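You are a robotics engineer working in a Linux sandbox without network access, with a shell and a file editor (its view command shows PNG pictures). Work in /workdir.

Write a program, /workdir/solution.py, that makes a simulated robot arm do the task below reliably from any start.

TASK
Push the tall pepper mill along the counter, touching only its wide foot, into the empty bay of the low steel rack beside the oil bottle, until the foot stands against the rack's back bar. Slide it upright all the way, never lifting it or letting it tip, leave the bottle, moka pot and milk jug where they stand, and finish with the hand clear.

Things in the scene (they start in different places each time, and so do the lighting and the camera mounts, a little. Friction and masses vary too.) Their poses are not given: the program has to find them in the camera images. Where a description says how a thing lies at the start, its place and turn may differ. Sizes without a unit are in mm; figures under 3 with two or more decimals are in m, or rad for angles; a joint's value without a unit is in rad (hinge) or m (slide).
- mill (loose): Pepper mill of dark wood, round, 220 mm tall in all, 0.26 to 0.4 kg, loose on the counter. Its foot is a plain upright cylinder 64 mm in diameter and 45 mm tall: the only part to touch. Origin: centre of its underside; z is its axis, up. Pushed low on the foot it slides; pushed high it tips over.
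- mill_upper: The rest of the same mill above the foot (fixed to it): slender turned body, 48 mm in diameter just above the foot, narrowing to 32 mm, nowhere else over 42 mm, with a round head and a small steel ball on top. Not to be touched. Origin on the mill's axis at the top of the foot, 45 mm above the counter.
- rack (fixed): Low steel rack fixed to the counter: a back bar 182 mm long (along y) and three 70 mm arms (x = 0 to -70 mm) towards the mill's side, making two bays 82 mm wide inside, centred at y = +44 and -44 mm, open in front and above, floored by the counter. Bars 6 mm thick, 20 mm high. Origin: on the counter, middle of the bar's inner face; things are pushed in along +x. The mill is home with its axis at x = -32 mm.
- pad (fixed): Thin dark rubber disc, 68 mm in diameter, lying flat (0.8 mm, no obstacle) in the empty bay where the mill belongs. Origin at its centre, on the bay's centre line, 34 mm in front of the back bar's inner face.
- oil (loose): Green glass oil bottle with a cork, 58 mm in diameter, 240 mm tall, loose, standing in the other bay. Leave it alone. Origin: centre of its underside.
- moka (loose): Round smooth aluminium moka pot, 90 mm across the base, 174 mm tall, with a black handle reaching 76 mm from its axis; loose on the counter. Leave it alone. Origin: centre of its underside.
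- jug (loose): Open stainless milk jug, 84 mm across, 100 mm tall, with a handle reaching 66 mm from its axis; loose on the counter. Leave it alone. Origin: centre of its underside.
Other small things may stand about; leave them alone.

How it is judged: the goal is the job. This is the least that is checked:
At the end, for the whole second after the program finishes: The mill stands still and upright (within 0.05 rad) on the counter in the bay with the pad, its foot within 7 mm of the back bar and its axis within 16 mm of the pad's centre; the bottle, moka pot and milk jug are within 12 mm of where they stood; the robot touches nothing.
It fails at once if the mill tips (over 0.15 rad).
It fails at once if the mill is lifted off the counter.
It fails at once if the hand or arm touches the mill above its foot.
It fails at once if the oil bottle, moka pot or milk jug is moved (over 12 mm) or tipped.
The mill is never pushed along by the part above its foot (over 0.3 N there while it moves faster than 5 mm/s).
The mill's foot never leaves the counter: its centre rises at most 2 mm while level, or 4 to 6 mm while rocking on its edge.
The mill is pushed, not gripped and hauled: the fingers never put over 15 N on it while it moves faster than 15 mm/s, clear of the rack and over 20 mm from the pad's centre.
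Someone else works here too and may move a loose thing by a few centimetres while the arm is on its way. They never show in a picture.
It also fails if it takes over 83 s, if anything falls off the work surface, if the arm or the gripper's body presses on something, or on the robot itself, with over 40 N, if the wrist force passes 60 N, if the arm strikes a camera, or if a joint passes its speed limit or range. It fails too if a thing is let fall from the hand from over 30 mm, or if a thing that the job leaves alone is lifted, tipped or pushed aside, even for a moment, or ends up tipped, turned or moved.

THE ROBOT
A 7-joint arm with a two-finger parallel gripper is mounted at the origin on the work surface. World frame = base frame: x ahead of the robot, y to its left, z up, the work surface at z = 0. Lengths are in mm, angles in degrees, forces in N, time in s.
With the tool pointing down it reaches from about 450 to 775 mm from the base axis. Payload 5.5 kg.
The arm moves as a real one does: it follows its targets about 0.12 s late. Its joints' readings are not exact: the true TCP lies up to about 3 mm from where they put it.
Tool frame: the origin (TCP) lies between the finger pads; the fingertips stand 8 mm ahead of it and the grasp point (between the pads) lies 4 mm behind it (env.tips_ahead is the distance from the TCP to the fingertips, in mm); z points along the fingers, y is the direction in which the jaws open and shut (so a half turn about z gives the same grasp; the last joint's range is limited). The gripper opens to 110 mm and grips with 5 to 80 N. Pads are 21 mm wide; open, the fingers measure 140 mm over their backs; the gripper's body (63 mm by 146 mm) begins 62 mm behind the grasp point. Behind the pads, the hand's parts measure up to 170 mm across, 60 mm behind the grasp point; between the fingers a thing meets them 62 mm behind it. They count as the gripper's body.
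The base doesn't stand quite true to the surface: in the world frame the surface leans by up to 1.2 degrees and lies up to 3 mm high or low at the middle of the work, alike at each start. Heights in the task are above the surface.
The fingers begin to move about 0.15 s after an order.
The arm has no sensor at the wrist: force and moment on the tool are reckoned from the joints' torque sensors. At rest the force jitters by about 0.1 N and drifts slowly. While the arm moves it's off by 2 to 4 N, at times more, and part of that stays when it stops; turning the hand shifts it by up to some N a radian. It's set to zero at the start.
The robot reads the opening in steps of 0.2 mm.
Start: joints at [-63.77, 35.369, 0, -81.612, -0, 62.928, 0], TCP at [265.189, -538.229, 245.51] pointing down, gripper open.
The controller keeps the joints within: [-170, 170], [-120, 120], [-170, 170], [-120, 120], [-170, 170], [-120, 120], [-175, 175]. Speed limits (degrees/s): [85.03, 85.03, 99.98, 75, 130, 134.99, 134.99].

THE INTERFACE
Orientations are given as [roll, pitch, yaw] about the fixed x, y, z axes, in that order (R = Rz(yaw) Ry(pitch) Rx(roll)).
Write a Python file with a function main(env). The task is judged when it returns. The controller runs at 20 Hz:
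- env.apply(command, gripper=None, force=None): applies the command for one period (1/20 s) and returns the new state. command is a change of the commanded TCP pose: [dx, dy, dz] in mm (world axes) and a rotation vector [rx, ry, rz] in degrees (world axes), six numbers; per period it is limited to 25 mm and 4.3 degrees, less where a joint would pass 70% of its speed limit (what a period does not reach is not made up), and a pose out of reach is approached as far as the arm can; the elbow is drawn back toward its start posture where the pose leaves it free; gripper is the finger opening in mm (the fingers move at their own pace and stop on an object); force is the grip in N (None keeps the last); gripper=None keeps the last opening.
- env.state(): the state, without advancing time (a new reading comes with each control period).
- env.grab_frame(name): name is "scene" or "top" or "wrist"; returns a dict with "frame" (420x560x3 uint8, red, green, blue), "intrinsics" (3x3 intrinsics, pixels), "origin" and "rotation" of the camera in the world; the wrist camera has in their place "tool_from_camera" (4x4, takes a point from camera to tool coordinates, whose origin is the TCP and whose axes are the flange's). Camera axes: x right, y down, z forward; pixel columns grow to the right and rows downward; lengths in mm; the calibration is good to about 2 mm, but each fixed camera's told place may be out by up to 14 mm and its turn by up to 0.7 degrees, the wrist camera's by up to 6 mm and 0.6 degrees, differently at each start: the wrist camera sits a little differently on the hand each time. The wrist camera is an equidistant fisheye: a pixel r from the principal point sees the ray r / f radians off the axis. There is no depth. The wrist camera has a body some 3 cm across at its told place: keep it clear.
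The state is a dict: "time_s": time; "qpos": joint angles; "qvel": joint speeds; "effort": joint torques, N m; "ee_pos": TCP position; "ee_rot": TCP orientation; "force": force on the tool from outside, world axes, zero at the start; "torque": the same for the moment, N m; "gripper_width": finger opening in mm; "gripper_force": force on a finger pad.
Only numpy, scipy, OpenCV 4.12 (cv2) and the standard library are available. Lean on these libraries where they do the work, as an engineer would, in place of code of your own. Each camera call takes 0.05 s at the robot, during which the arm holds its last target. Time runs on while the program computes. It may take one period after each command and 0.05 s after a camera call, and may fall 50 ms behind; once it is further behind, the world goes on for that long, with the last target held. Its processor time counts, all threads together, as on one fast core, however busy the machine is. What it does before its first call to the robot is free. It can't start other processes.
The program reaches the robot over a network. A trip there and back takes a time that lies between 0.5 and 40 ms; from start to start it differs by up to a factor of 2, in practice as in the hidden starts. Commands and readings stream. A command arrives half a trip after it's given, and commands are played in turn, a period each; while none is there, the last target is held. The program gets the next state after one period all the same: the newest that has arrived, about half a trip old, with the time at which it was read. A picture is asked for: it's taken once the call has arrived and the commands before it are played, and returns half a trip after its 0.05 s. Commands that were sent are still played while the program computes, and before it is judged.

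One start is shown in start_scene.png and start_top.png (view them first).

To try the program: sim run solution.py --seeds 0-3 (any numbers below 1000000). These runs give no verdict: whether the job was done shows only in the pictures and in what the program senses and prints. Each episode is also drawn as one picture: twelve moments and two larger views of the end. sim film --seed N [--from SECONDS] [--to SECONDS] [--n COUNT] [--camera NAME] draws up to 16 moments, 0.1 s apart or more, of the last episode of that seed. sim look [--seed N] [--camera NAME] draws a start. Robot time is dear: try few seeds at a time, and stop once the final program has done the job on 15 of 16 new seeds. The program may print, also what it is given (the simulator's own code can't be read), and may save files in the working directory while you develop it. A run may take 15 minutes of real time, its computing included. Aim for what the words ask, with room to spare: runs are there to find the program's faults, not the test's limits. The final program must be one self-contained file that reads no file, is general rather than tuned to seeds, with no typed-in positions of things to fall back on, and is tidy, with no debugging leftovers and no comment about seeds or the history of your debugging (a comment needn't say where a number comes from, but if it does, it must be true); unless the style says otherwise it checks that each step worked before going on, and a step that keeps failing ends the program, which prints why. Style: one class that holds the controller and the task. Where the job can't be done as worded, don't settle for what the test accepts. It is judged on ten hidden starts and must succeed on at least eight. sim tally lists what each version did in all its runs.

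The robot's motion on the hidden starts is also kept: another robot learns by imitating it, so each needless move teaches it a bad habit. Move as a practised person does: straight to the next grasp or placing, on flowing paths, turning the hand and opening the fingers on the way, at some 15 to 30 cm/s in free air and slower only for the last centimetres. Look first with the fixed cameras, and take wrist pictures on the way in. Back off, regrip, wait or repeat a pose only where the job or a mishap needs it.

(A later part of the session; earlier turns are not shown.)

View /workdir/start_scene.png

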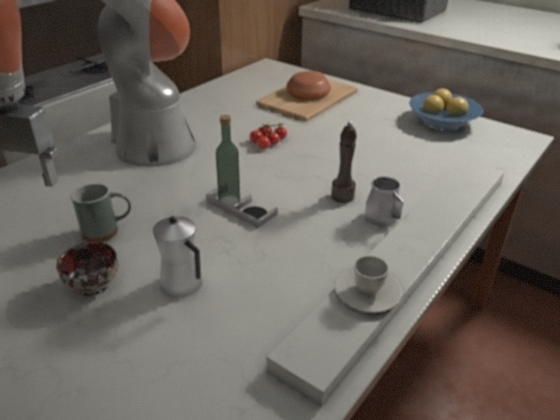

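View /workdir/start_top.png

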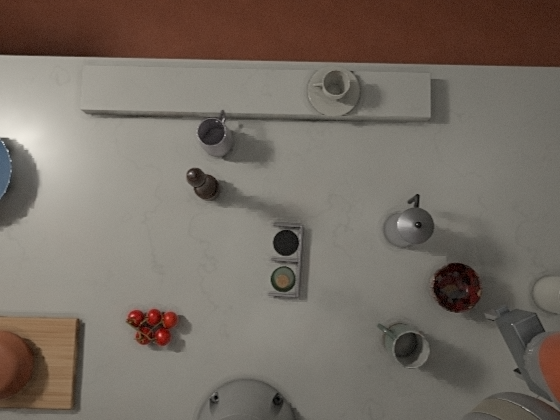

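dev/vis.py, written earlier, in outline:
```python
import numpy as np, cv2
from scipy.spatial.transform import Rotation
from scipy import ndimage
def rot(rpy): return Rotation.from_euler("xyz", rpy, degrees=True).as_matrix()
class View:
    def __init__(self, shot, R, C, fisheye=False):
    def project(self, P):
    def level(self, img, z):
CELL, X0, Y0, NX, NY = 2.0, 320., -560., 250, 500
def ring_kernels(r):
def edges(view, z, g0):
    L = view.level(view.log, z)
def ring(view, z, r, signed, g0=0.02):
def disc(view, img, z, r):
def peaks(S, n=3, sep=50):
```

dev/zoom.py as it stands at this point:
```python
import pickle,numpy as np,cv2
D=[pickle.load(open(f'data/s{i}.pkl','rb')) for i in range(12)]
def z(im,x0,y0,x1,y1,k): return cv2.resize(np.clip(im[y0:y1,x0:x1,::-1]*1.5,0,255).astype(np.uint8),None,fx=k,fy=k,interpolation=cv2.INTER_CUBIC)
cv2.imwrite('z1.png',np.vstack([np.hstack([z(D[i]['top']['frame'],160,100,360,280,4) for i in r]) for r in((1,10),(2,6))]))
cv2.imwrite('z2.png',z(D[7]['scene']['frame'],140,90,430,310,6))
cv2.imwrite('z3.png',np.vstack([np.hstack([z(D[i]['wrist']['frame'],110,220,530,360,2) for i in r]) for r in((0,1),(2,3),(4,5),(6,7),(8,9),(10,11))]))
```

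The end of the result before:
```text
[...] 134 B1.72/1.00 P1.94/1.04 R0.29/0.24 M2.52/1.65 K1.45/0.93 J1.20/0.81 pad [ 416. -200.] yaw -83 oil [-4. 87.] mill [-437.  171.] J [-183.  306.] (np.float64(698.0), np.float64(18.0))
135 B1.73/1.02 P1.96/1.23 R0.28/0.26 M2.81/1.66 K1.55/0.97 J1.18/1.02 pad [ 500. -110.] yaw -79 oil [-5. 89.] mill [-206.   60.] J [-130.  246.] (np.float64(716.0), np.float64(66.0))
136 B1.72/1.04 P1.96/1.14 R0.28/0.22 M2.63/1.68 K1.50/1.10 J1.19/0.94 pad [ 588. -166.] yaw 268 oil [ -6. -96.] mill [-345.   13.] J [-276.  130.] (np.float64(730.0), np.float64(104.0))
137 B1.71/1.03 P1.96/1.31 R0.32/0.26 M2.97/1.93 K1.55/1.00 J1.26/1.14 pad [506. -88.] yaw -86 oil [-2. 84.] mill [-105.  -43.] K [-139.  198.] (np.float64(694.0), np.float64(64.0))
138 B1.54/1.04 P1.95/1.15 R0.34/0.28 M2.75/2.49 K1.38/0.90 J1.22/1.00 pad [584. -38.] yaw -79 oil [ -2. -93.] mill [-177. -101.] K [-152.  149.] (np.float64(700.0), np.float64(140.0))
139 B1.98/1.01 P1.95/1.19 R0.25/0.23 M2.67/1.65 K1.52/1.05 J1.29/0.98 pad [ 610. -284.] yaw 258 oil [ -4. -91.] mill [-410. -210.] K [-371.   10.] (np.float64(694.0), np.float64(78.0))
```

```bash
cd /workdir/dev; cat > exp1.py <<'E'
import numpy as np, pickle
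from scipy.spatial.transform import Rotation as Ro, Slerp
from scipy.interpolate import BSpline
def hand(psi,th):
    f=np.array([np.cos(psi),np.sin(psi),0]);u=np.array([0,0,1.])
    z=f*np.sin(th)-u*np.cos(th);x=-(f*np.cos(th)+u*np.sin(th))
    return np.c_[x,np.cross(z,x),z],f
def main(env):
    log=[];pics=[]
    s=env.state();P=s['ee_pos'].copy();R=Ro.from_euler('xyz',s['ee_rot'],degrees=True)
    def pic(n,tag):
        a=env.state();d=env.grab_frame(n);pics.append((n,tag,d,a,env.state(),len(log)))
    def go(p,r,g=None):
        nonlocal P,R
        s=env.apply(np.r_[p-P,(r*R.inv()).as_rotvec(degrees=True)],gripper=g,force=20);P=p.copy();R=r
        log.append((P.copy(),s));return s
    pic('top','start');pic('wrist','start')
    mill=np.array([552,220,0.]);pad=np.array([508,-138,0.]);psi=np.arctan2(*(pad-mill)[1::-1]);W=38
    H,f=hand(psi,np.radians(42));Rg=Ro.from_matrix(H)
    c=mill-f*np.sqrt(32**2-(W/2)**2)+[0,0,26]-H@[-10.5,0,8]
    u=np.array([0,0,1.])
    C=np.array([P,[400,-400,310],[540,-100,310],c+u*280-f*10,c-f*100+u*240,c-f*90+u*20,c-f*40])
    sp=BSpline(np.r_[0,0,0,np.linspace(0,1,5),1,1,1],C,3);sl=Slerp([0,1],Ro.concatenate([R,Rg]))
    N=110
    for i in range(1,N+1):
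        t=i/N;t=t*t*(3-2*t)
        go(sp(t),sl(min(1,t/.7)),W)
        if i%8==0 and i>30: pic('wrist','fly')
    for i in range(10):go(P,R)
    for n in('wrist','top','scene'):pic(n,'pre')
    for i in range(40):go(P+f*1.5,R)
    for i in range(10):go(P,R)
    pic('wrist','seat')
    for i in range(50):
        go(P+f*min(4.5,.5*(i+1),.5*(50-i)),R)
        if i%10==9:pic('wrist','push')
    for i in range(10):go(P,R)
    for n in('wrist','top','scene'):pic(n,'mid')
    for i in range(40):go(P+f*1.5,R)
    for i in range(10):go(P,R)
    for n in('wrist','top','scene'):pic(n,'mouth')
    pickle.dump((log,pics),open('/workdir/dev/data/e1.pkl','wb'))
E
cd ..; sim run dev/exp1.py --seeds 0; ls -t pics | head -3
```

```text
seed 0: ran (16.99 s)
  peaks (forces smoothed over 0.04 s; joint_speed as a share of its limit): {'wrist_N': 7.07, 'joint_speed': 0.6}
seed 0 drawn, picture: /workdir/pics/film_13_0.png
1 run
film_13_0.png
look_33.png
look_32.png
```

View /workdir/pics/film_13_0.png

```bash
cd /workdir/dev; cat > a1.py <<'E'
import pickle,numpy as np,cv2
log,pics=pickle.load(open('data/e1.pkl','rb'))
np.set_printoptions(precision=2,suppress=True,linewidth=200)
W=[p for p in pics if p[0]=='wrist']; print(len(W))
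I=[p[2]['frame'][...,::-1] for p in W]+[np.zeros((420,560,3),np.uint8)]*4
cv2.imwrite('o.png',cv2.resize(np.vstack([np.hstack(I[r*4:r*4+4]) for r in range(5)]),None,fx=.8,fy=.8,interpolation=cv2.INTER_AREA))
cv2.imwrite('o2.png',np.vstack([np.hstack([p[2]['frame'][...,::-1] for p in pics if p[0]==n][-3:]) for n in('top','scene','wrist')]))
for p in pics: print(p[0],p[1],p[3]['time_s'],p[4]['time_s'],log[min(p[5],len(log)-1)][1]['time_s'],p[2].keys() if p[5]==0 else '')
for i,(P,s) in enumerate(log):
    if i%3==0 or 54<i<68: print(i,'%.3f'%s['time_s'],P,s['ee_pos']-P,s['force'],s['gripper_width'],round(s['gripper_force'],1),s['qpos'].round() if i%15==0 else '')
E
python3 a1.py
```

View /workdir/dev/o.png

View /workdir/dev/o2.png

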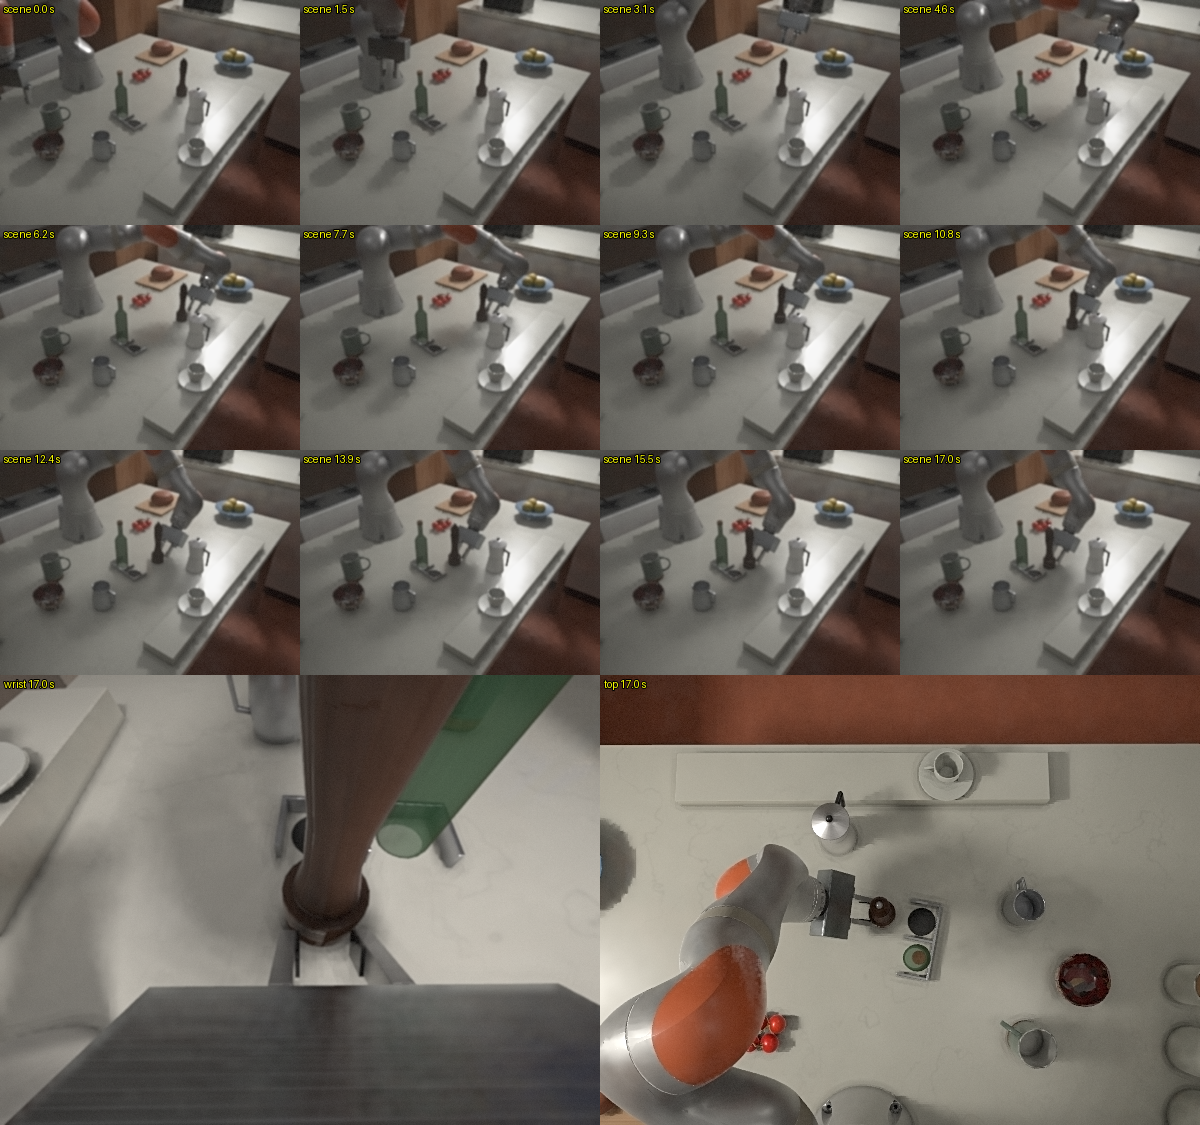

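```text
20
top start 0.0 0.0583 0.175 dict_keys(['frame', 'intrinsics', 'origin', 'rotation'])
wrist start 0.0583 0.125 0.175 dict_keys(['frame', 'intrinsics', 'tool_from_camera'])
wrist fly 1.725 1.7917 1.8417 
wrist fly 2.1917 2.25 2.3 
wrist fly 2.65 2.7167 2.7667 
wrist fly 3.1167 3.1833 3.2333 
wrist fly 3.5833 3.6417 3.6917 
wrist fly 4.0417 4.1083 4.1583 
wrist fly 4.5083 4.575 4.625 
wrist fly 4.975 5.0333 5.0833 
wrist fly 5.4333 5.5 5.55 
wrist fly 5.9 5.9583 6.0083 
wrist pre 6.7583 6.825 6.9917 
top pre 6.825 6.8833 6.9917 
scene pre 6.8833 6.9417 6.9917 
wrist seat 9.4417 9.5083 9.5583 
wrist push 10.0083 10.075 10.125 
wrist push 10.575 10.6333 10.6833 
wrist push 11.1333 11.2 11.25 
wrist push 11.7 11.7667 11.8167 
wrist push 12.2667 12.325 12.375 
wrist mid 12.825 12.8917 13.0583 
top mid 12.8917 12.95 13.0583 
scene mid 12.95 13.0083 13.0583 
wrist mouth 15.5083 15.575 15.5083 
top mouth 15.575 15.6333 15.5083 
scene mouth 15.6333 15.6917 15.5083 
0 0.175 [ 265.59 -537.82  245.7 ] [-0.39 -0.4  -0.19] [-0.04 -0.03 -0.06] 110.594 0.0 [-64.  35.  -0. -82.   0.  63.   0.]
3 0.325 [ 271.41 -531.8   248.46] [-4.61 -4.71 -2.17] [-1.56 -2.63 -0.25] 103.57600000000001 0.0 
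6 0.475 [ 283.59 -518.86  254.1 ] [-9.38 -9.94 -4.34] [-1.41 -1.23 -2.83] 49.852000000000004 0.0 
9 0.625 [ 301.21 -499.31  261.91] [-13.47 -15.04  -5.97] [-0.99 -1.81 -0.69] 38.478 0.0 
12 0.775 [ 323.12 -473.46  271.01] [-16.67 -19.91  -6.92] [-2.24 -0.33 -1.15] 37.994 0.0 
15 0.925 [ 348.09 -441.61  280.46] [-18.89 -24.53  -7.18] [-0.13 -1.05 -1.43] 37.994 0.0 [-54.  29.   0. -88.  -2.  61.  12.]
18 1.075 [ 374.84 -404.12  289.41] [-20.16 -28.88  -6.77] [-1.25 -1.43 -1.22] 37.994 0.0 
21 1.225 [ 402.15 -361.43  297.09] [-20.49 -32.86  -5.81] [ 0.08 -2.1  -1.2 ] 37.994 0.0 
24 1.375 [ 428.88 -314.06  303.01] [-19.98 -36.45  -4.48] [-0.44 -0.97 -2.74] 37.994 0.0 
27 1.525 [ 454.07 -262.62  306.9 ] [-18.75 -39.55  -2.96] [ 0.01 -1.42 -0.36] 37.994 0.0 
30 1.675 [ 476.95 -207.86  308.86] [-16.95 -42.08  -1.52] [-0.43 -0.61 -1.51] 37.994 0.0 [-25.  19.   2. -97. -11.  59.  53.]
33 1.892 [ 496.96 -150.64  309.31] [-12.09 -36.16  -0.21] [-0.66 -5.38 -2.16] 37.994 0.0 
36 2.042 [513.79 -91.91 309.01] [-12.23 -44.74   0.2 ] [ 1.07 -1.04 -2.91] 37.994 0.0 
39 2.192 [527.36 -32.8  308.49] [ -9.78 -45.41   0.37] [ 1.45 -1.71 -1.65] 37.994 0.0 
42 2.400 [537.79  25.42 307.7 ] [ -6.96 -41.81   0.63] [ 0.67 -3.47 -3.25] 37.994 0.0 
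45 2.550 [545.38  81.37 306.51] [ -5.17 -42.9    1.  ] [ 2.29 -1.65 -2.96] 37.994 0.0 [ 12.  27.   4. -88. -24.  72. 104.]
48 2.767 [550.64 133.68 304.76] [ -2.08 -24.     0.65] [ 1.11  1.05 -3.95] 37.994 0.0 
51 2.917 [554.21 180.99 302.34] [ -2.11 -35.34   2.03] [ 2.11 -1.59 -3.3 ] 37.994 0.0 
54 3.067 [556.8 222.  299.1] [ -1.45 -31.43   2.62] [ 3.4  -1.99 -3.6 ] 37.994 0.0 
55 3.117 [557.58 234.08 297.81] [ -1.35 -29.64   2.84] [ 2.04 -1.69 -3.88] 37.994 0.0 
56 3.233 [558.34 245.35 296.38] [ -1.02 -16.28   1.63] [ 1.67 -1.02 -4.  ] 37.994 0.0 
57 3.283 [559.07 255.83 294.76] [ -1.25 -20.68   2.78] [ 1.4  -4.94 -2.42] 37.994 0.0 
58 3.333 [559.78 265.54 292.92] [ -1.22 -22.15   3.76] [ 2.05 -3.52 -3.  ] 37.994 0.0 
59 3.383 [560.46 274.53 290.82] [ -1.17 -21.68   4.45] [ 2.84 -2.53 -2.85] 37.994 0.0 
60 3.433 [561.11 282.81 288.42] [ -1.14 -20.45   5.06] [ 1.36 -2.51 -4.44] 37.994 0.0 [ 36.  49.  -1. -57. -25.  96. 128.]
61 3.483 [561.74 290.41 285.69] [ -1.11 -18.99   5.71] [ 1.71 -1.57 -2.91] 37.994 0.0 
62 3.533 [562.34 297.36 282.6 ] [ -1.06 -17.49   6.45] [ 2.03 -1.15 -4.1 ] 37.994 0.0 
63 3.583 [562.9 303.7 279.1] [ -1.01 -16.01   7.27] [ 2.56 -2.32 -3.51] 37.994 0.0 
64 3.692 [563.44 309.45 275.19] [-0.78 -8.96  5.18] [ 1.45 -1.49 -5.47] 37.994 0.0 
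65 3.742 [563.94 314.66 270.82] [ -0.88 -10.63   7.74] [ 1.57 -3.93 -3.08] 37.994 0.0 
66 3.792 [564.41 319.34 265.97] [ -0.81 -10.97   9.77] [ 2.45 -4.49 -2.51] 37.994 0.0 
67 3.842 [564.85 323.54 260.63] [ -0.76 -10.41  11.22] [ 1.78 -3.85 -3.01] 37.994 0.0 
69 3.942 [565.63 330.61 248.4 ] [-0.64 -8.55 13.61] [ 1.75 -2.76 -3.63] 37.994 0.0 
72 4.158 [566.55 338.36 226.03] [-0.5  -3.42 10.64] [ 2.89 -2.71 -4.65] 37.994 0.0 
75 4.308 [567.17 343.4  198.91] [-0.33 -3.6  20.31] [ 3.13 -3.75 -4.65] 37.994 0.0 [ 43.  70.  -6. -31. -23. 110. 135.]
78 4.458 [567.48 345.93 168.97] [-0.14 -1.83 22.83] [ 3.83 -3.85 -2.63] 37.994 0.0 
81 4.675 [567.48 345.93 138.96] [ 0.03  0.21 18.72] [ 2.34 -2.2  -1.3 ] 37.994 0.0 
84 4.825 [567.18 343.52 111.03] [ 0.33  1.94 21.09] [ 3.11 -3.17 -4.15] 37.994 0.0 
87 4.975 [566.63 339.03  86.65] [ 0.44  3.44 18.53] [ 1.96 -3.5  -5.37] 37.994 0.0 
90 5.183 [565.88 332.9   66.62] [ 0.61  4.5  14.09] [ 1.39 -3.91 -2.27] 37.994 0.0 [ 44.  80.  -8. -31. -20. 100. 139.]
93 5.333 [565.   325.73  51.2 ] [ 0.68  5.48 11.67] [ 2.21 -2.28 -5.55] 37.994 0.0 
96 5.550 [564.07 318.21  40.11] [0.36 3.46 4.86] [ 3.13 -3.46 -4.52] 37.994 0.0 
99 5.700 [563.19 311.04  32.74] [0.67 5.33 5.37] [ 3.05 -3.88 -5.14] 37.994 0.0 
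102 5.850 [562.44 304.96  28.28] [0.55 4.62 3.38] [ 3.18 -2.14 -4.8 ] 37.994 0.0 
105 6.058 [561.9  300.59  25.91] [0.32 2.63 1.4 ] [ 3.04 -2.18 -4.31] 37.994 0.0 [ 43.  80. -10. -40. -18.  92. 140.]
108 6.208 [561.64 298.46  24.98] [0.19 1.56 0.7 ] [ 3.73 -3.28 -4.82] 37.994 0.0 
111 6.358 [561.63 298.32  24.92] [0.02 0.2  0.09] [ 3.68 -2.68 -4.76] 37.994 0.0 
114 6.508 [561.63 298.32  24.92] [-0.01  0.01  0.01] [ 3.49 -2.68 -4.41] 37.994 0.0 
117 6.658 [561.63 298.32  24.92] [-0.  0. -0.] [ 3.51 -2.41 -4.35] 37.994 0.0 
120 6.992 [561.44 296.83  24.92] [ 0.18  1.48 -0.01] [ 3.71 -2.   -4.49] 37.994 0.0 [ 43.  80. -11. -41. -17.  91. 140.]
123 7.142 [560.89 292.36  24.92] [ 0.38  3.3  -0.04] [ 2.84 -1.71 -3.86] 37.994 0.0 
126 7.292 [560.34 287.89  24.92] [ 0.42  3.42 -0.01] [ 3.37 -2.79 -5.  ] 37.994 0.0 
129 7.442 [559.8  283.43  24.92] [ 0.43  3.44 -0.  ] [ 3.52 -3.97 -5.29] 37.994 0.0 
132 7.592 [559.25 278.96  24.92] [0.43 3.43 0.  ] [ 4.11 -2.2  -4.87] 37.994 0.0 
135 7.742 [558.7  274.49  24.92] [ 0.42  3.43 -0.  ] [ 3.96 -1.74 -5.08] 37.994 0.0 [ 43.  78. -12. -47. -17.  87. 140.]
138 7.892 [558.15 270.03  24.92] [ 0.42  3.43 -0.01] [ 3.95 -2.51 -4.2 ] 37.994 0.0 
141 8.042 [557.6  265.56  24.92] [ 0.42  3.43 -0.  ] [ 3.79 -2.15 -4.06] 37.994 0.0 
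144 8.192 [557.05 261.1   24.92] [ 0.42  3.44 -0.  ] [ 3.46 -2.95 -4.06] 37.994 0.0 
147 8.342 [556.5  256.63  24.92] [ 0.43  3.45 -0.01] [ 2.21 -2.55 -2.61] 37.994 0.5 
150 8.492 [555.95 252.16  24.92] [ 0.43  3.47 -0.  ] [ 3.27 -2.47 -3.99] 37.994 0.3 [ 43.  76. -13. -52. -17.  84. 140.]
153 8.642 [555.4  247.7   24.92] [ 0.42  3.47 -0.01] [ 2.41 -2.3  -4.18] 37.994 0.3 
156 8.792 [554.86 243.23  24.92] [ 0.41  3.48 -0.01] [ 3.05 -2.25 -4.57] 37.994 0.3 
159 8.942 [554.31 238.76  24.92] [ 0.42  3.47 -0.02] [ 2.2  -2.43 -4.34] 37.994 0.3 
162 9.092 [554.31 238.76  24.92] [0.07 0.39 0.02] [ 1.39 -3.65 -4.52] 37.994 0.3 
165 9.242 [554.31 238.76  24.92] [-0.02  0.11  0.  ] [ 1.59 -3.28 -4.29] 37.994 0.3 [ 42.  74. -13. -55. -17.  81. 139.]
168 9.392 [554.31 238.76  24.92] [-0.01  0.05 -0.01] [ 1.66 -3.02 -4.13] 37.994 0.3 
171 9.608 [554.12 237.27  24.92] [ 0.18  1.4  -0.03] [ 1.87 -3.07 -4.16] 37.994 0.3 
174 9.758 [553.39 231.32  24.92] [ 0.54  4.65 -0.05] [ 2.47 -3.3  -4.41] 37.994 0.3 
177 9.908 [552.11 220.9   24.92] [ 0.98  8.08 -0.05] [ 2.71 -2.56 -2.79] 37.994 0.3 
180 10.125 [550.46 207.5   24.92] [0.81 6.24 0.02] [ 3.95 -1.2  -3.9 ] 37.994 0.2 [ 42.  72. -14. -60. -18.  78. 139.]
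183 10.275 [548.82 194.1   24.92] [ 1.26 10.07 -0.04] [ 3.61 -3.6  -4.56] 37.994 0.3 
186 10.425 [547.17 180.7   24.92] [ 1.31 10.3  -0.02] [ 3.37 -1.65 -4.34] 37.994 0.3 
189 10.575 [545.52 167.3   24.92] [ 1.31 10.32 -0.03] [ 2.82 -2.35 -4.3 ] 37.994 0.2 
192 10.783 [543.88 153.9   24.92] [ 1.21  9.69 -0.05] [ 2.69 -1.37 -3.83] 37.994 0.3 
195 10.933 [542.23 140.5   24.92] [ 1.3  10.27 -0.04] [ 2.56 -2.04 -6.34] 37.994 0.3 [ 39.  68. -15. -70. -19.  70. 138.]
198 11.083 [540.58 127.1   24.92] [ 1.31 10.31 -0.04] [ 2.32 -2.84 -6.01] 37.994 0.3 
201 11.300 [538.94 113.7   24.92] [ 1.07  8.49 -0.03] [ 1.76 -0.96 -5.23] 37.994 0.4 
204 11.450 [537.29 100.31  24.92] [ 1.29 10.22 -0.04] [ 3.16 -2.3  -5.41] 37.994 0.3 
207 11.600 [535.64  86.91  24.92] [ 1.31 10.3  -0.03] [ 2.44 -2.1  -4.04] 37.994 0.3 
210 11.817 [534.    73.51  24.92] [0.78 6.26 0.03] [ 3.71 -2.76 -5.35] 37.994 0.2 [ 36.  65. -17. -80. -21.  63. 137.]
213 11.967 [532.53  61.6   24.92] [ 1.1   8.72 -0.05] [ 3.58 -2.2  -5.65] 37.994 0.3 
216 12.117 [531.62  54.15  24.92] [ 0.72  5.67 -0.02] [ 3.53 -2.61 -4.67] 37.994 0.3 
219 12.267 [531.25  51.18  24.92] [ 0.28  2.28 -0.01] [ 1.55 -2.22 -5.27] 37.994 0.3 
222 12.475 [531.25  51.18  24.92] [ 0.    0.11 -0.02] [ 2.01 -1.5  -4.23] 37.994 0.3 
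225 12.625 [531.25  51.18  24.92] [ 0.01  0.06 -0.03] [ 2.3 -1.4 -4.4] 37.994 0.3 [ 35.  64. -18. -83. -22.  60. 136.]
228 12.775 [531.25  51.18  24.92] [-0.    0.06 -0.04] [ 2.13 -1.34 -4.43] 37.994 0.3 
231 13.108 [530.88  48.2   24.92] [ 0.34  2.67 -0.06] [ 2.43 -0.57 -4.52] 37.994 0.3 
234 13.258 [530.34  43.73  24.92] [ 0.41  3.43 -0.04] [ 2.16 -2.82 -5.44] 37.994 0.3 
237 13.408 [529.79  39.26  24.92] [ 0.43  3.47 -0.03] [ 0.94 -2.1  -4.6 ] 37.994 0.3 
240 13.558 [529.24  34.8   24.92] [ 0.43  3.47 -0.03] [ 1.91 -1.97 -5.01] 37.994 0.3 [ 34.  63. -18. -84. -23.  58. 136.]
243 13.708 [528.69  30.33  24.92] [ 0.43  3.48 -0.04] [ 3.18 -3.15 -5.34] 37.994 0.3 
246 13.858 [528.14  25.87  24.92] [ 0.43  3.48 -0.03] [ 2.97 -2.18 -4.16] 37.994 0.3 
249 14.008 [527.59  21.4   24.92] [ 0.43  3.48 -0.04] [ 2.54 -1.48 -4.81] 37.994 0.3 
252 14.158 [527.04  16.93  24.92] [ 0.44  3.48 -0.04] [ 2.61 -1.85 -4.8 ] 37.994 0.3 
255 14.308 [526.49  12.47  24.92] [ 0.44  3.49 -0.04] [ 2.28 -2.14 -4.79] 37.994 0.3 [ 33.  63. -19. -86. -24.  56. 135.]
258 14.458 [525.94   8.    24.92] [ 0.44  3.48 -0.03] [ 2.96 -3.35 -5.1 ] 37.994 0.3 
261 14.608 [525.4    3.53  24.92] [ 0.43  3.47 -0.04] [ 3.04 -3.32 -5.27] 37.994 0.3 
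264 14.758 [524.85  -0.93  24.92] [ 0.44  3.48 -0.04] [ 3.01 -2.5  -6.13] 37.994 0.3 
267 14.908 [524.3   -5.4   24.92] [ 0.43  3.48 -0.04] [ 3.37 -3.04 -5.32] 37.994 0.3 
270 15.058 [523.93  -8.38  24.92] [ 0.25  2.   -0.03] [ 2.48 -2.98 -4.77] 37.994 0.3 [ 31.  62. -20. -88. -25.  54. 135.]
273 15.208 [523.93  -8.38  24.92] [ 0.02  0.17 -0.03] [ 1.88 -3.16 -4.16] 37.994 0.3 
276 15.358 [523.93  -8.38  24.92] [ 0.    0.07 -0.04] [ 2.07 -3.14 -4.17] 37.994 0.3 
279 15.508 [523.93  -8.38  24.92] [ 0.01  0.06 -0.03] [ 1.92 -3.09 -4.24] 37.994 0.3
```

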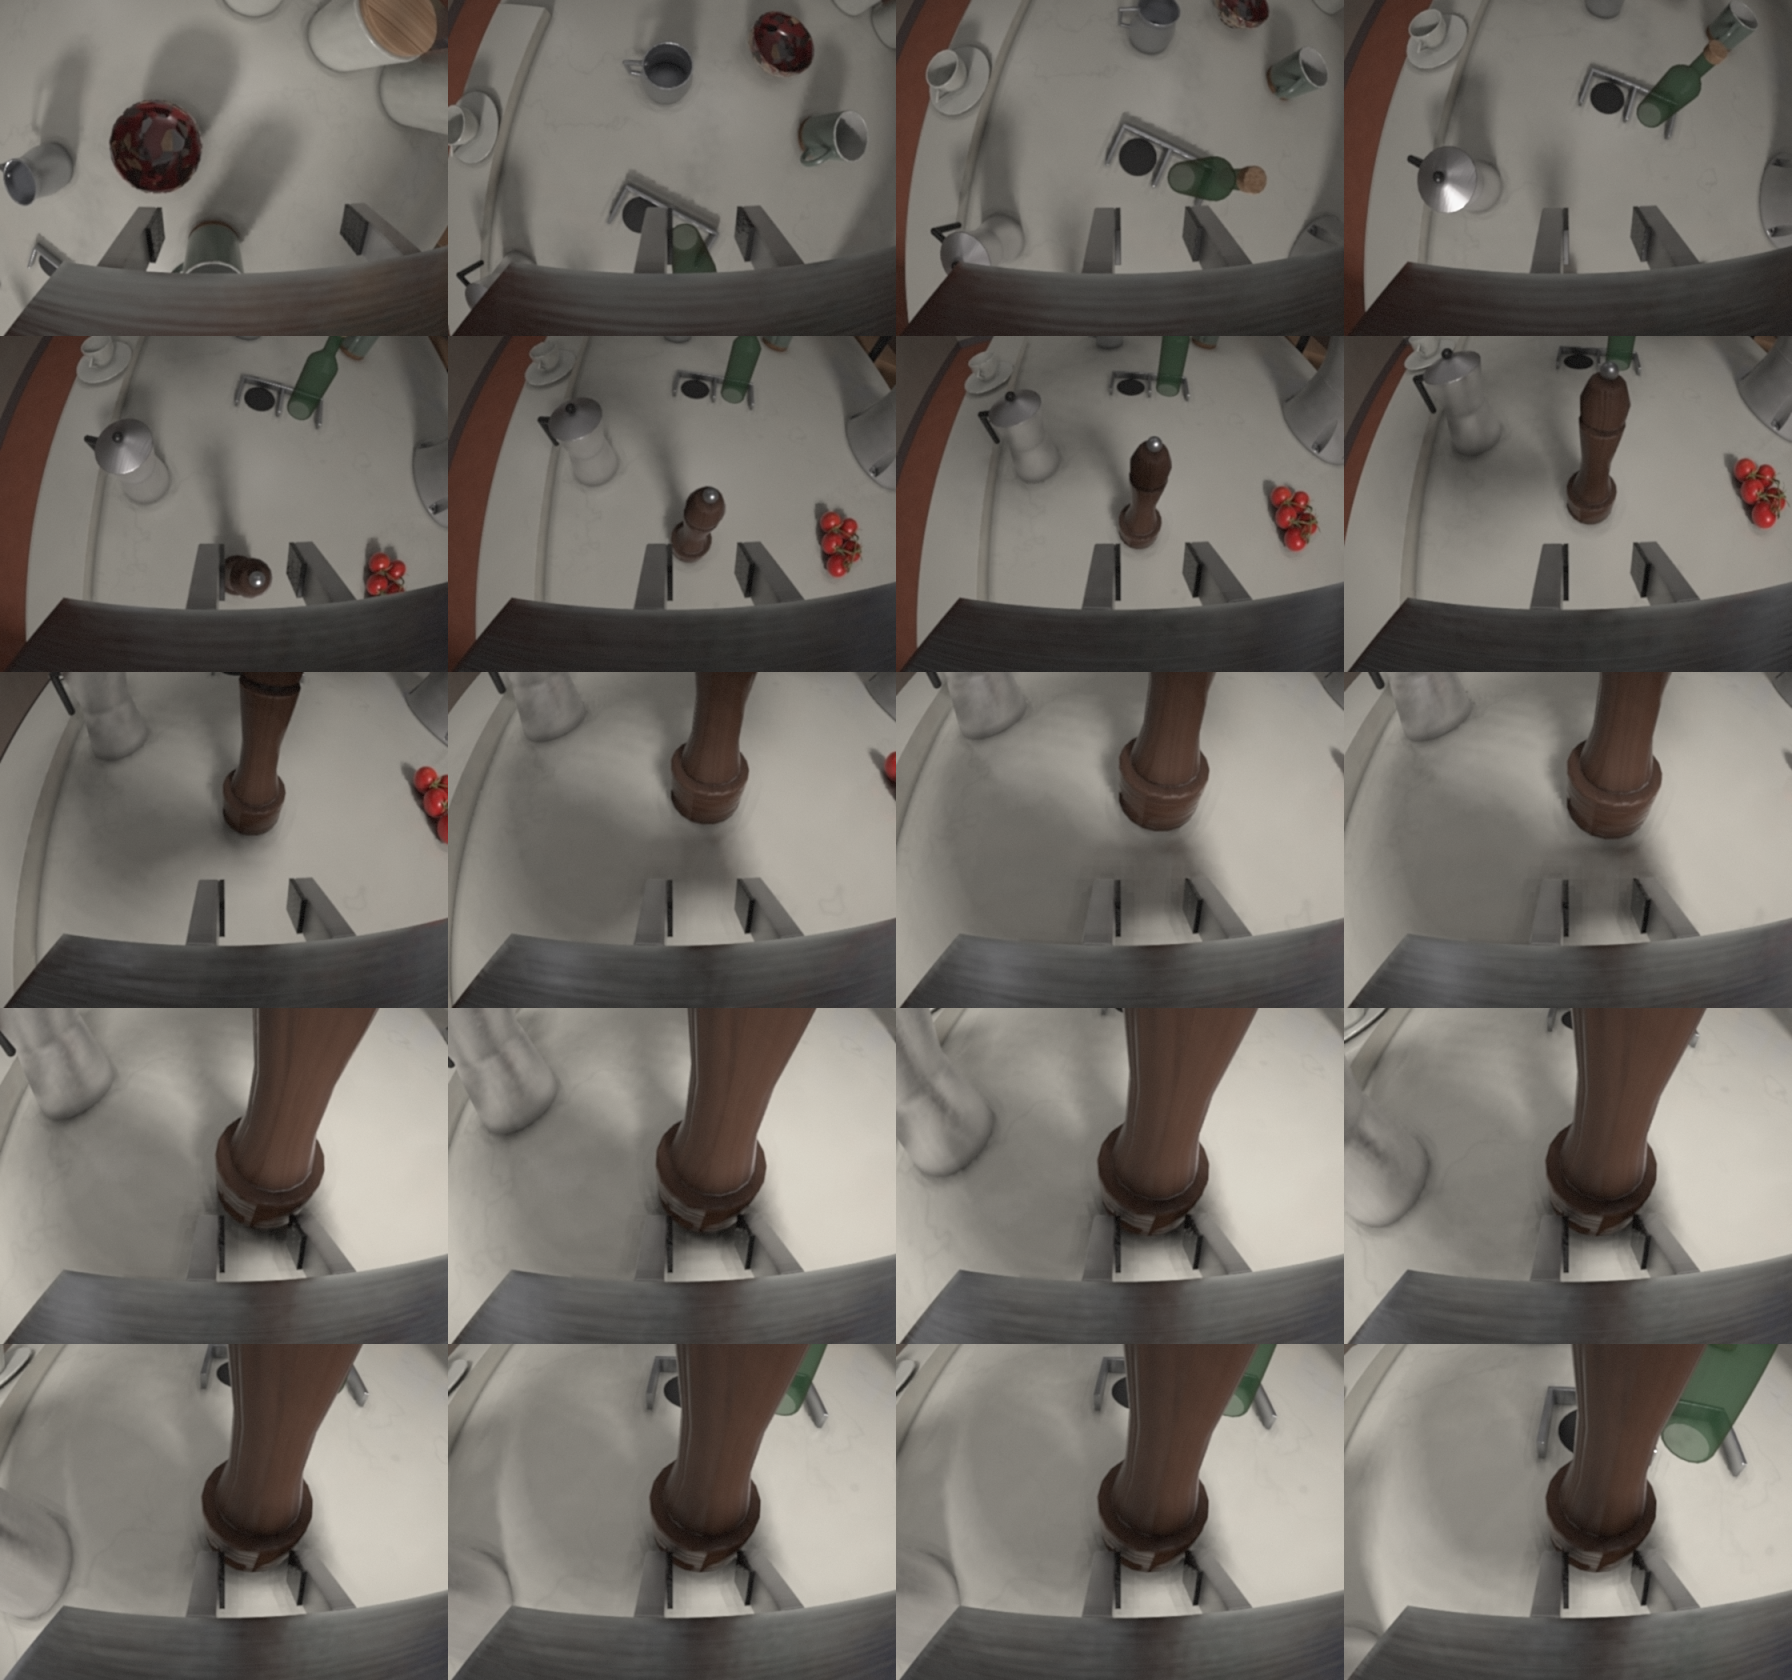

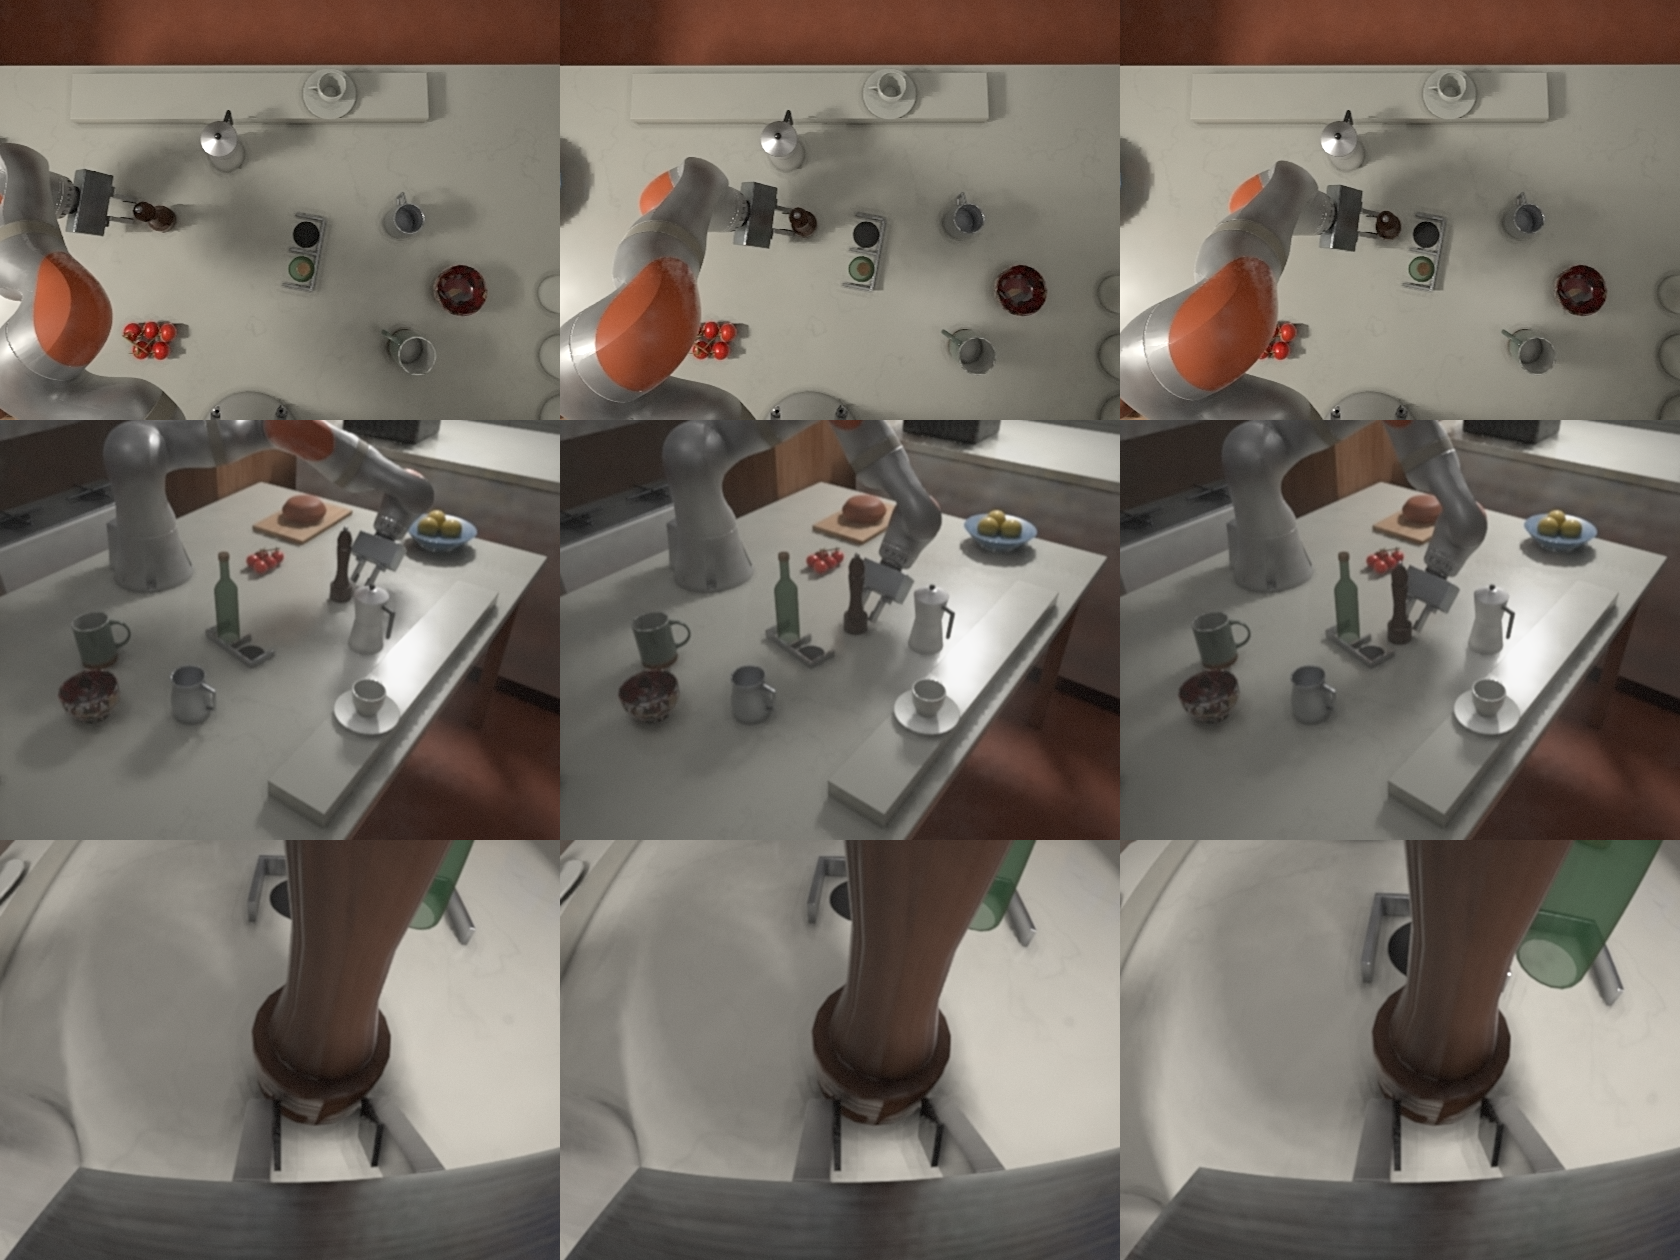

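```bash
cd /workdir/dev; cat >> vis.py <<'E'

def sample(img,uv):
    flat=uv.reshape(-1,uv.shape[-2],2).astype(np.float32)
    return cv2.remap(img,flat,None,cv2.INTER_LINEAR,borderMode=cv2.BORDER_REPLICATE).reshape(uv.shape[:-1])
def outline(view,V,n=72):
    V=V[cv2.convexHull(view.project(V).astype(np.float32),returnPoints=False)[:,0]]
    V=np.vstack([V,V[:1]]); uv=view.project(V)
    s=np.r_[0,np.cumsum(np.linalg.norm(np.diff(uv,axis=0),axis=1))]
    t=(np.arange(n)+.5)/n*s[-1]
    at=lambda t:np.stack([np.interp(t,s,c) for c in V.T],1)
    d=view.project(at(t+.2))-view.project(at(t-.2))
    return at(t),np.c_[d[:,1],-d[:,0]]/np.linalg.norm(d,axis=1,keepdims=True)
def circle(r,z,n=48):
    a=np.arange(n)*2*np.pi/n
    return np.c_[r*np.cos(a),r*np.sin(a),np.full(n,z)]
def box(x,y,z): return np.array([[a,b,c] for a in x for b in y for c in z],float)
def edge_offsets(view,P,N,reach):
    t=np.arange(-reach-1,reach+1.01,.5)
    prof=sample(view.gray,view.project(P)[:,None]+t[:,None]*N[:,None])
    g=prof[:,2:]-prof[:,:-2]
    k=1+(g[:,1:-1]*np.exp(-.5*(t[2:-2]/reach)**2)).argmax(1); i=np.arange(len(P))
    near=np.clip(k[:,None]+np.arange(-3,4),0,g.shape[1]-1)
    w=np.clip(g[i[:,None],near]-.5*g[i,k][:,None],1e-9,None)
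    c=g[i,k]/(prof[i,k+1]+10)
    return (w*t[1:-1][near]).sum(1)/w.sum(1),np.clip(c/.1,0,1)
def fit(view,model,p,dof,reaches=(4,2.5,1.5,1.5),dbg=None):
    p=np.array(p,float)
    for reach in reaches:
        P,N=model(p); e,w0=edge_offsets(view,P,N,reach); uv=view.project(P)
        J=np.stack([((view.project(P+d)-uv)*N).sum(1) for d in np.eye(3)[:dof]],1)
        d=np.zeros(dof)
        for _ in range(5):
            w=w0/(1+((e-J@d)/(.35*reach))**2)
            d=np.linalg.solve((J.T*w)@J+.01*np.eye(dof),(J.T*w)@e)
        p[:dof]+=d
    if dbg is not None: dbg.append((uv+e[:,None]*N,w,view.project(P+np.r_[d,0][:3])))
    return p,float(np.mean(w0*(abs(e-J@d)<1)))
def search(view,P,N,shifts):
    uv=view.project(P+shifts[:,None])
    g=sample(view.log,uv+2*N)-sample(view.log,uv-2*N)
    return shifts[np.clip(g,-.4,.4).mean(1).argmax()]
E
sed -i 's/^        self.log = .*/&\n        self.gray = cv2.GaussianBlur(self.rgb.mean(2), (0, 0), 0.6)/' vis.py
cat > t4.py <<'E'
import pickle
from vis import *
np.set_printoptions(precision=2,suppress=True,linewidth=200)
D=[pickle.load(open(f'data/s{i}.pkl','rb')) for i in range(12)]
def run(hw,z0,z1,t,wd=110.,show=False):
    out=[];Q=[];ims=[]
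    for d in D:
        T=d['wrist']['tool_from_camera']; v=View(d['wrist'],T[:3,:3],T[:3,3],True)
        def model(p):
            o=[outline(v,box((-hw,hw),(s*wd/2,s*(wd/2+t)),(z0,z1))+p,40) for s in(1,-1)]
            return np.vstack([a for a,b in o]),np.vstack([b for a,b in o])
        g=np.arange(-8,8.1,1.6); sh=np.array(np.meshgrid(g,g,g)).reshape(3,-1).T
        p=search(v,*model(np.zeros(3)),sh); dbg=[]
        p,q=fit(v,model,p,3,dbg=dbg); out.append(p); 
        E,w,M=dbg[0]; Q.append(np.mean(np.minimum(np.linalg.norm(E-M,axis=1),1.5)))
        im=cv2.resize(np.clip(v.rgb[...,::-1]*1.5,0,255).astype(np.uint8),None,fx=4,fy=4,interpolation=cv2.INTER_CUBIC)
        for m in M: cv2.circle(im,tuple(((m+.5)*4).astype(int).tolist()),2,(0,0,255),-1)
        ims.append(np.hstack([im[960:1400,620:920],im[960:1400,1620:1920]]))
    if show: cv2.imwrite('o.png',np.vstack([np.hstack(ims[r*3:r*3+3]) for r in range(3)])); print(np.c_[out,Q])
    return np.mean(Q),np.mean(out,0)
from scipy.optimize import minimize
r=minimize(lambda x:run(x[0],x[1],8,x[2],110.6)[0],[10.5,-14,2.5],method='Nelder-Mead',options=dict(maxfev=70,initial_simplex=[[10.5,-14,2.5],[11.5,-14,2.5],[10.5,-11,2.5],[10.5,-14,3.5]]))
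print(r.x,r.fun); x=r.x; print(run(x[0],x[1],8,x[2],110.6,True)); print([d['state']['gripper_width'] for d in D])
E
python3 t4.py
```

View /workdir/dev/o.png

```text
[ 10.3  -11.04   2.74] 0.5285392921026052
[[  4.23  -0.5   -1.77   0.59]
 [  3.42   5.37  -8.69   0.43]
 [  5.76   0.65  -6.94   0.6 ]
 [  0.73   1.2  -10.01   0.46]
 [ -0.2    1.27   4.44   0.52]
 [ -2.81   0.14   0.55   0.73]
 [  1.31  -0.43  -4.49   0.46]
 [  1.05   3.01  -9.15   0.51]
 [  2.71   3.67  -9.39   0.56]
 [  1.17  -0.98  -9.43   0.47]
 [  4.52   5.14  -4.6    0.54]
 [  5.9   -0.23  -5.94   0.48]]
(np.float64(0.5285392921026052), array([ 2.32,  1.53, -5.45]))
[110.594, 110.594, 110.594, 110.594, 110.594, 110.594, 110.594, 110.594, 110.594, 110.594, 110.594, 110.594]
```

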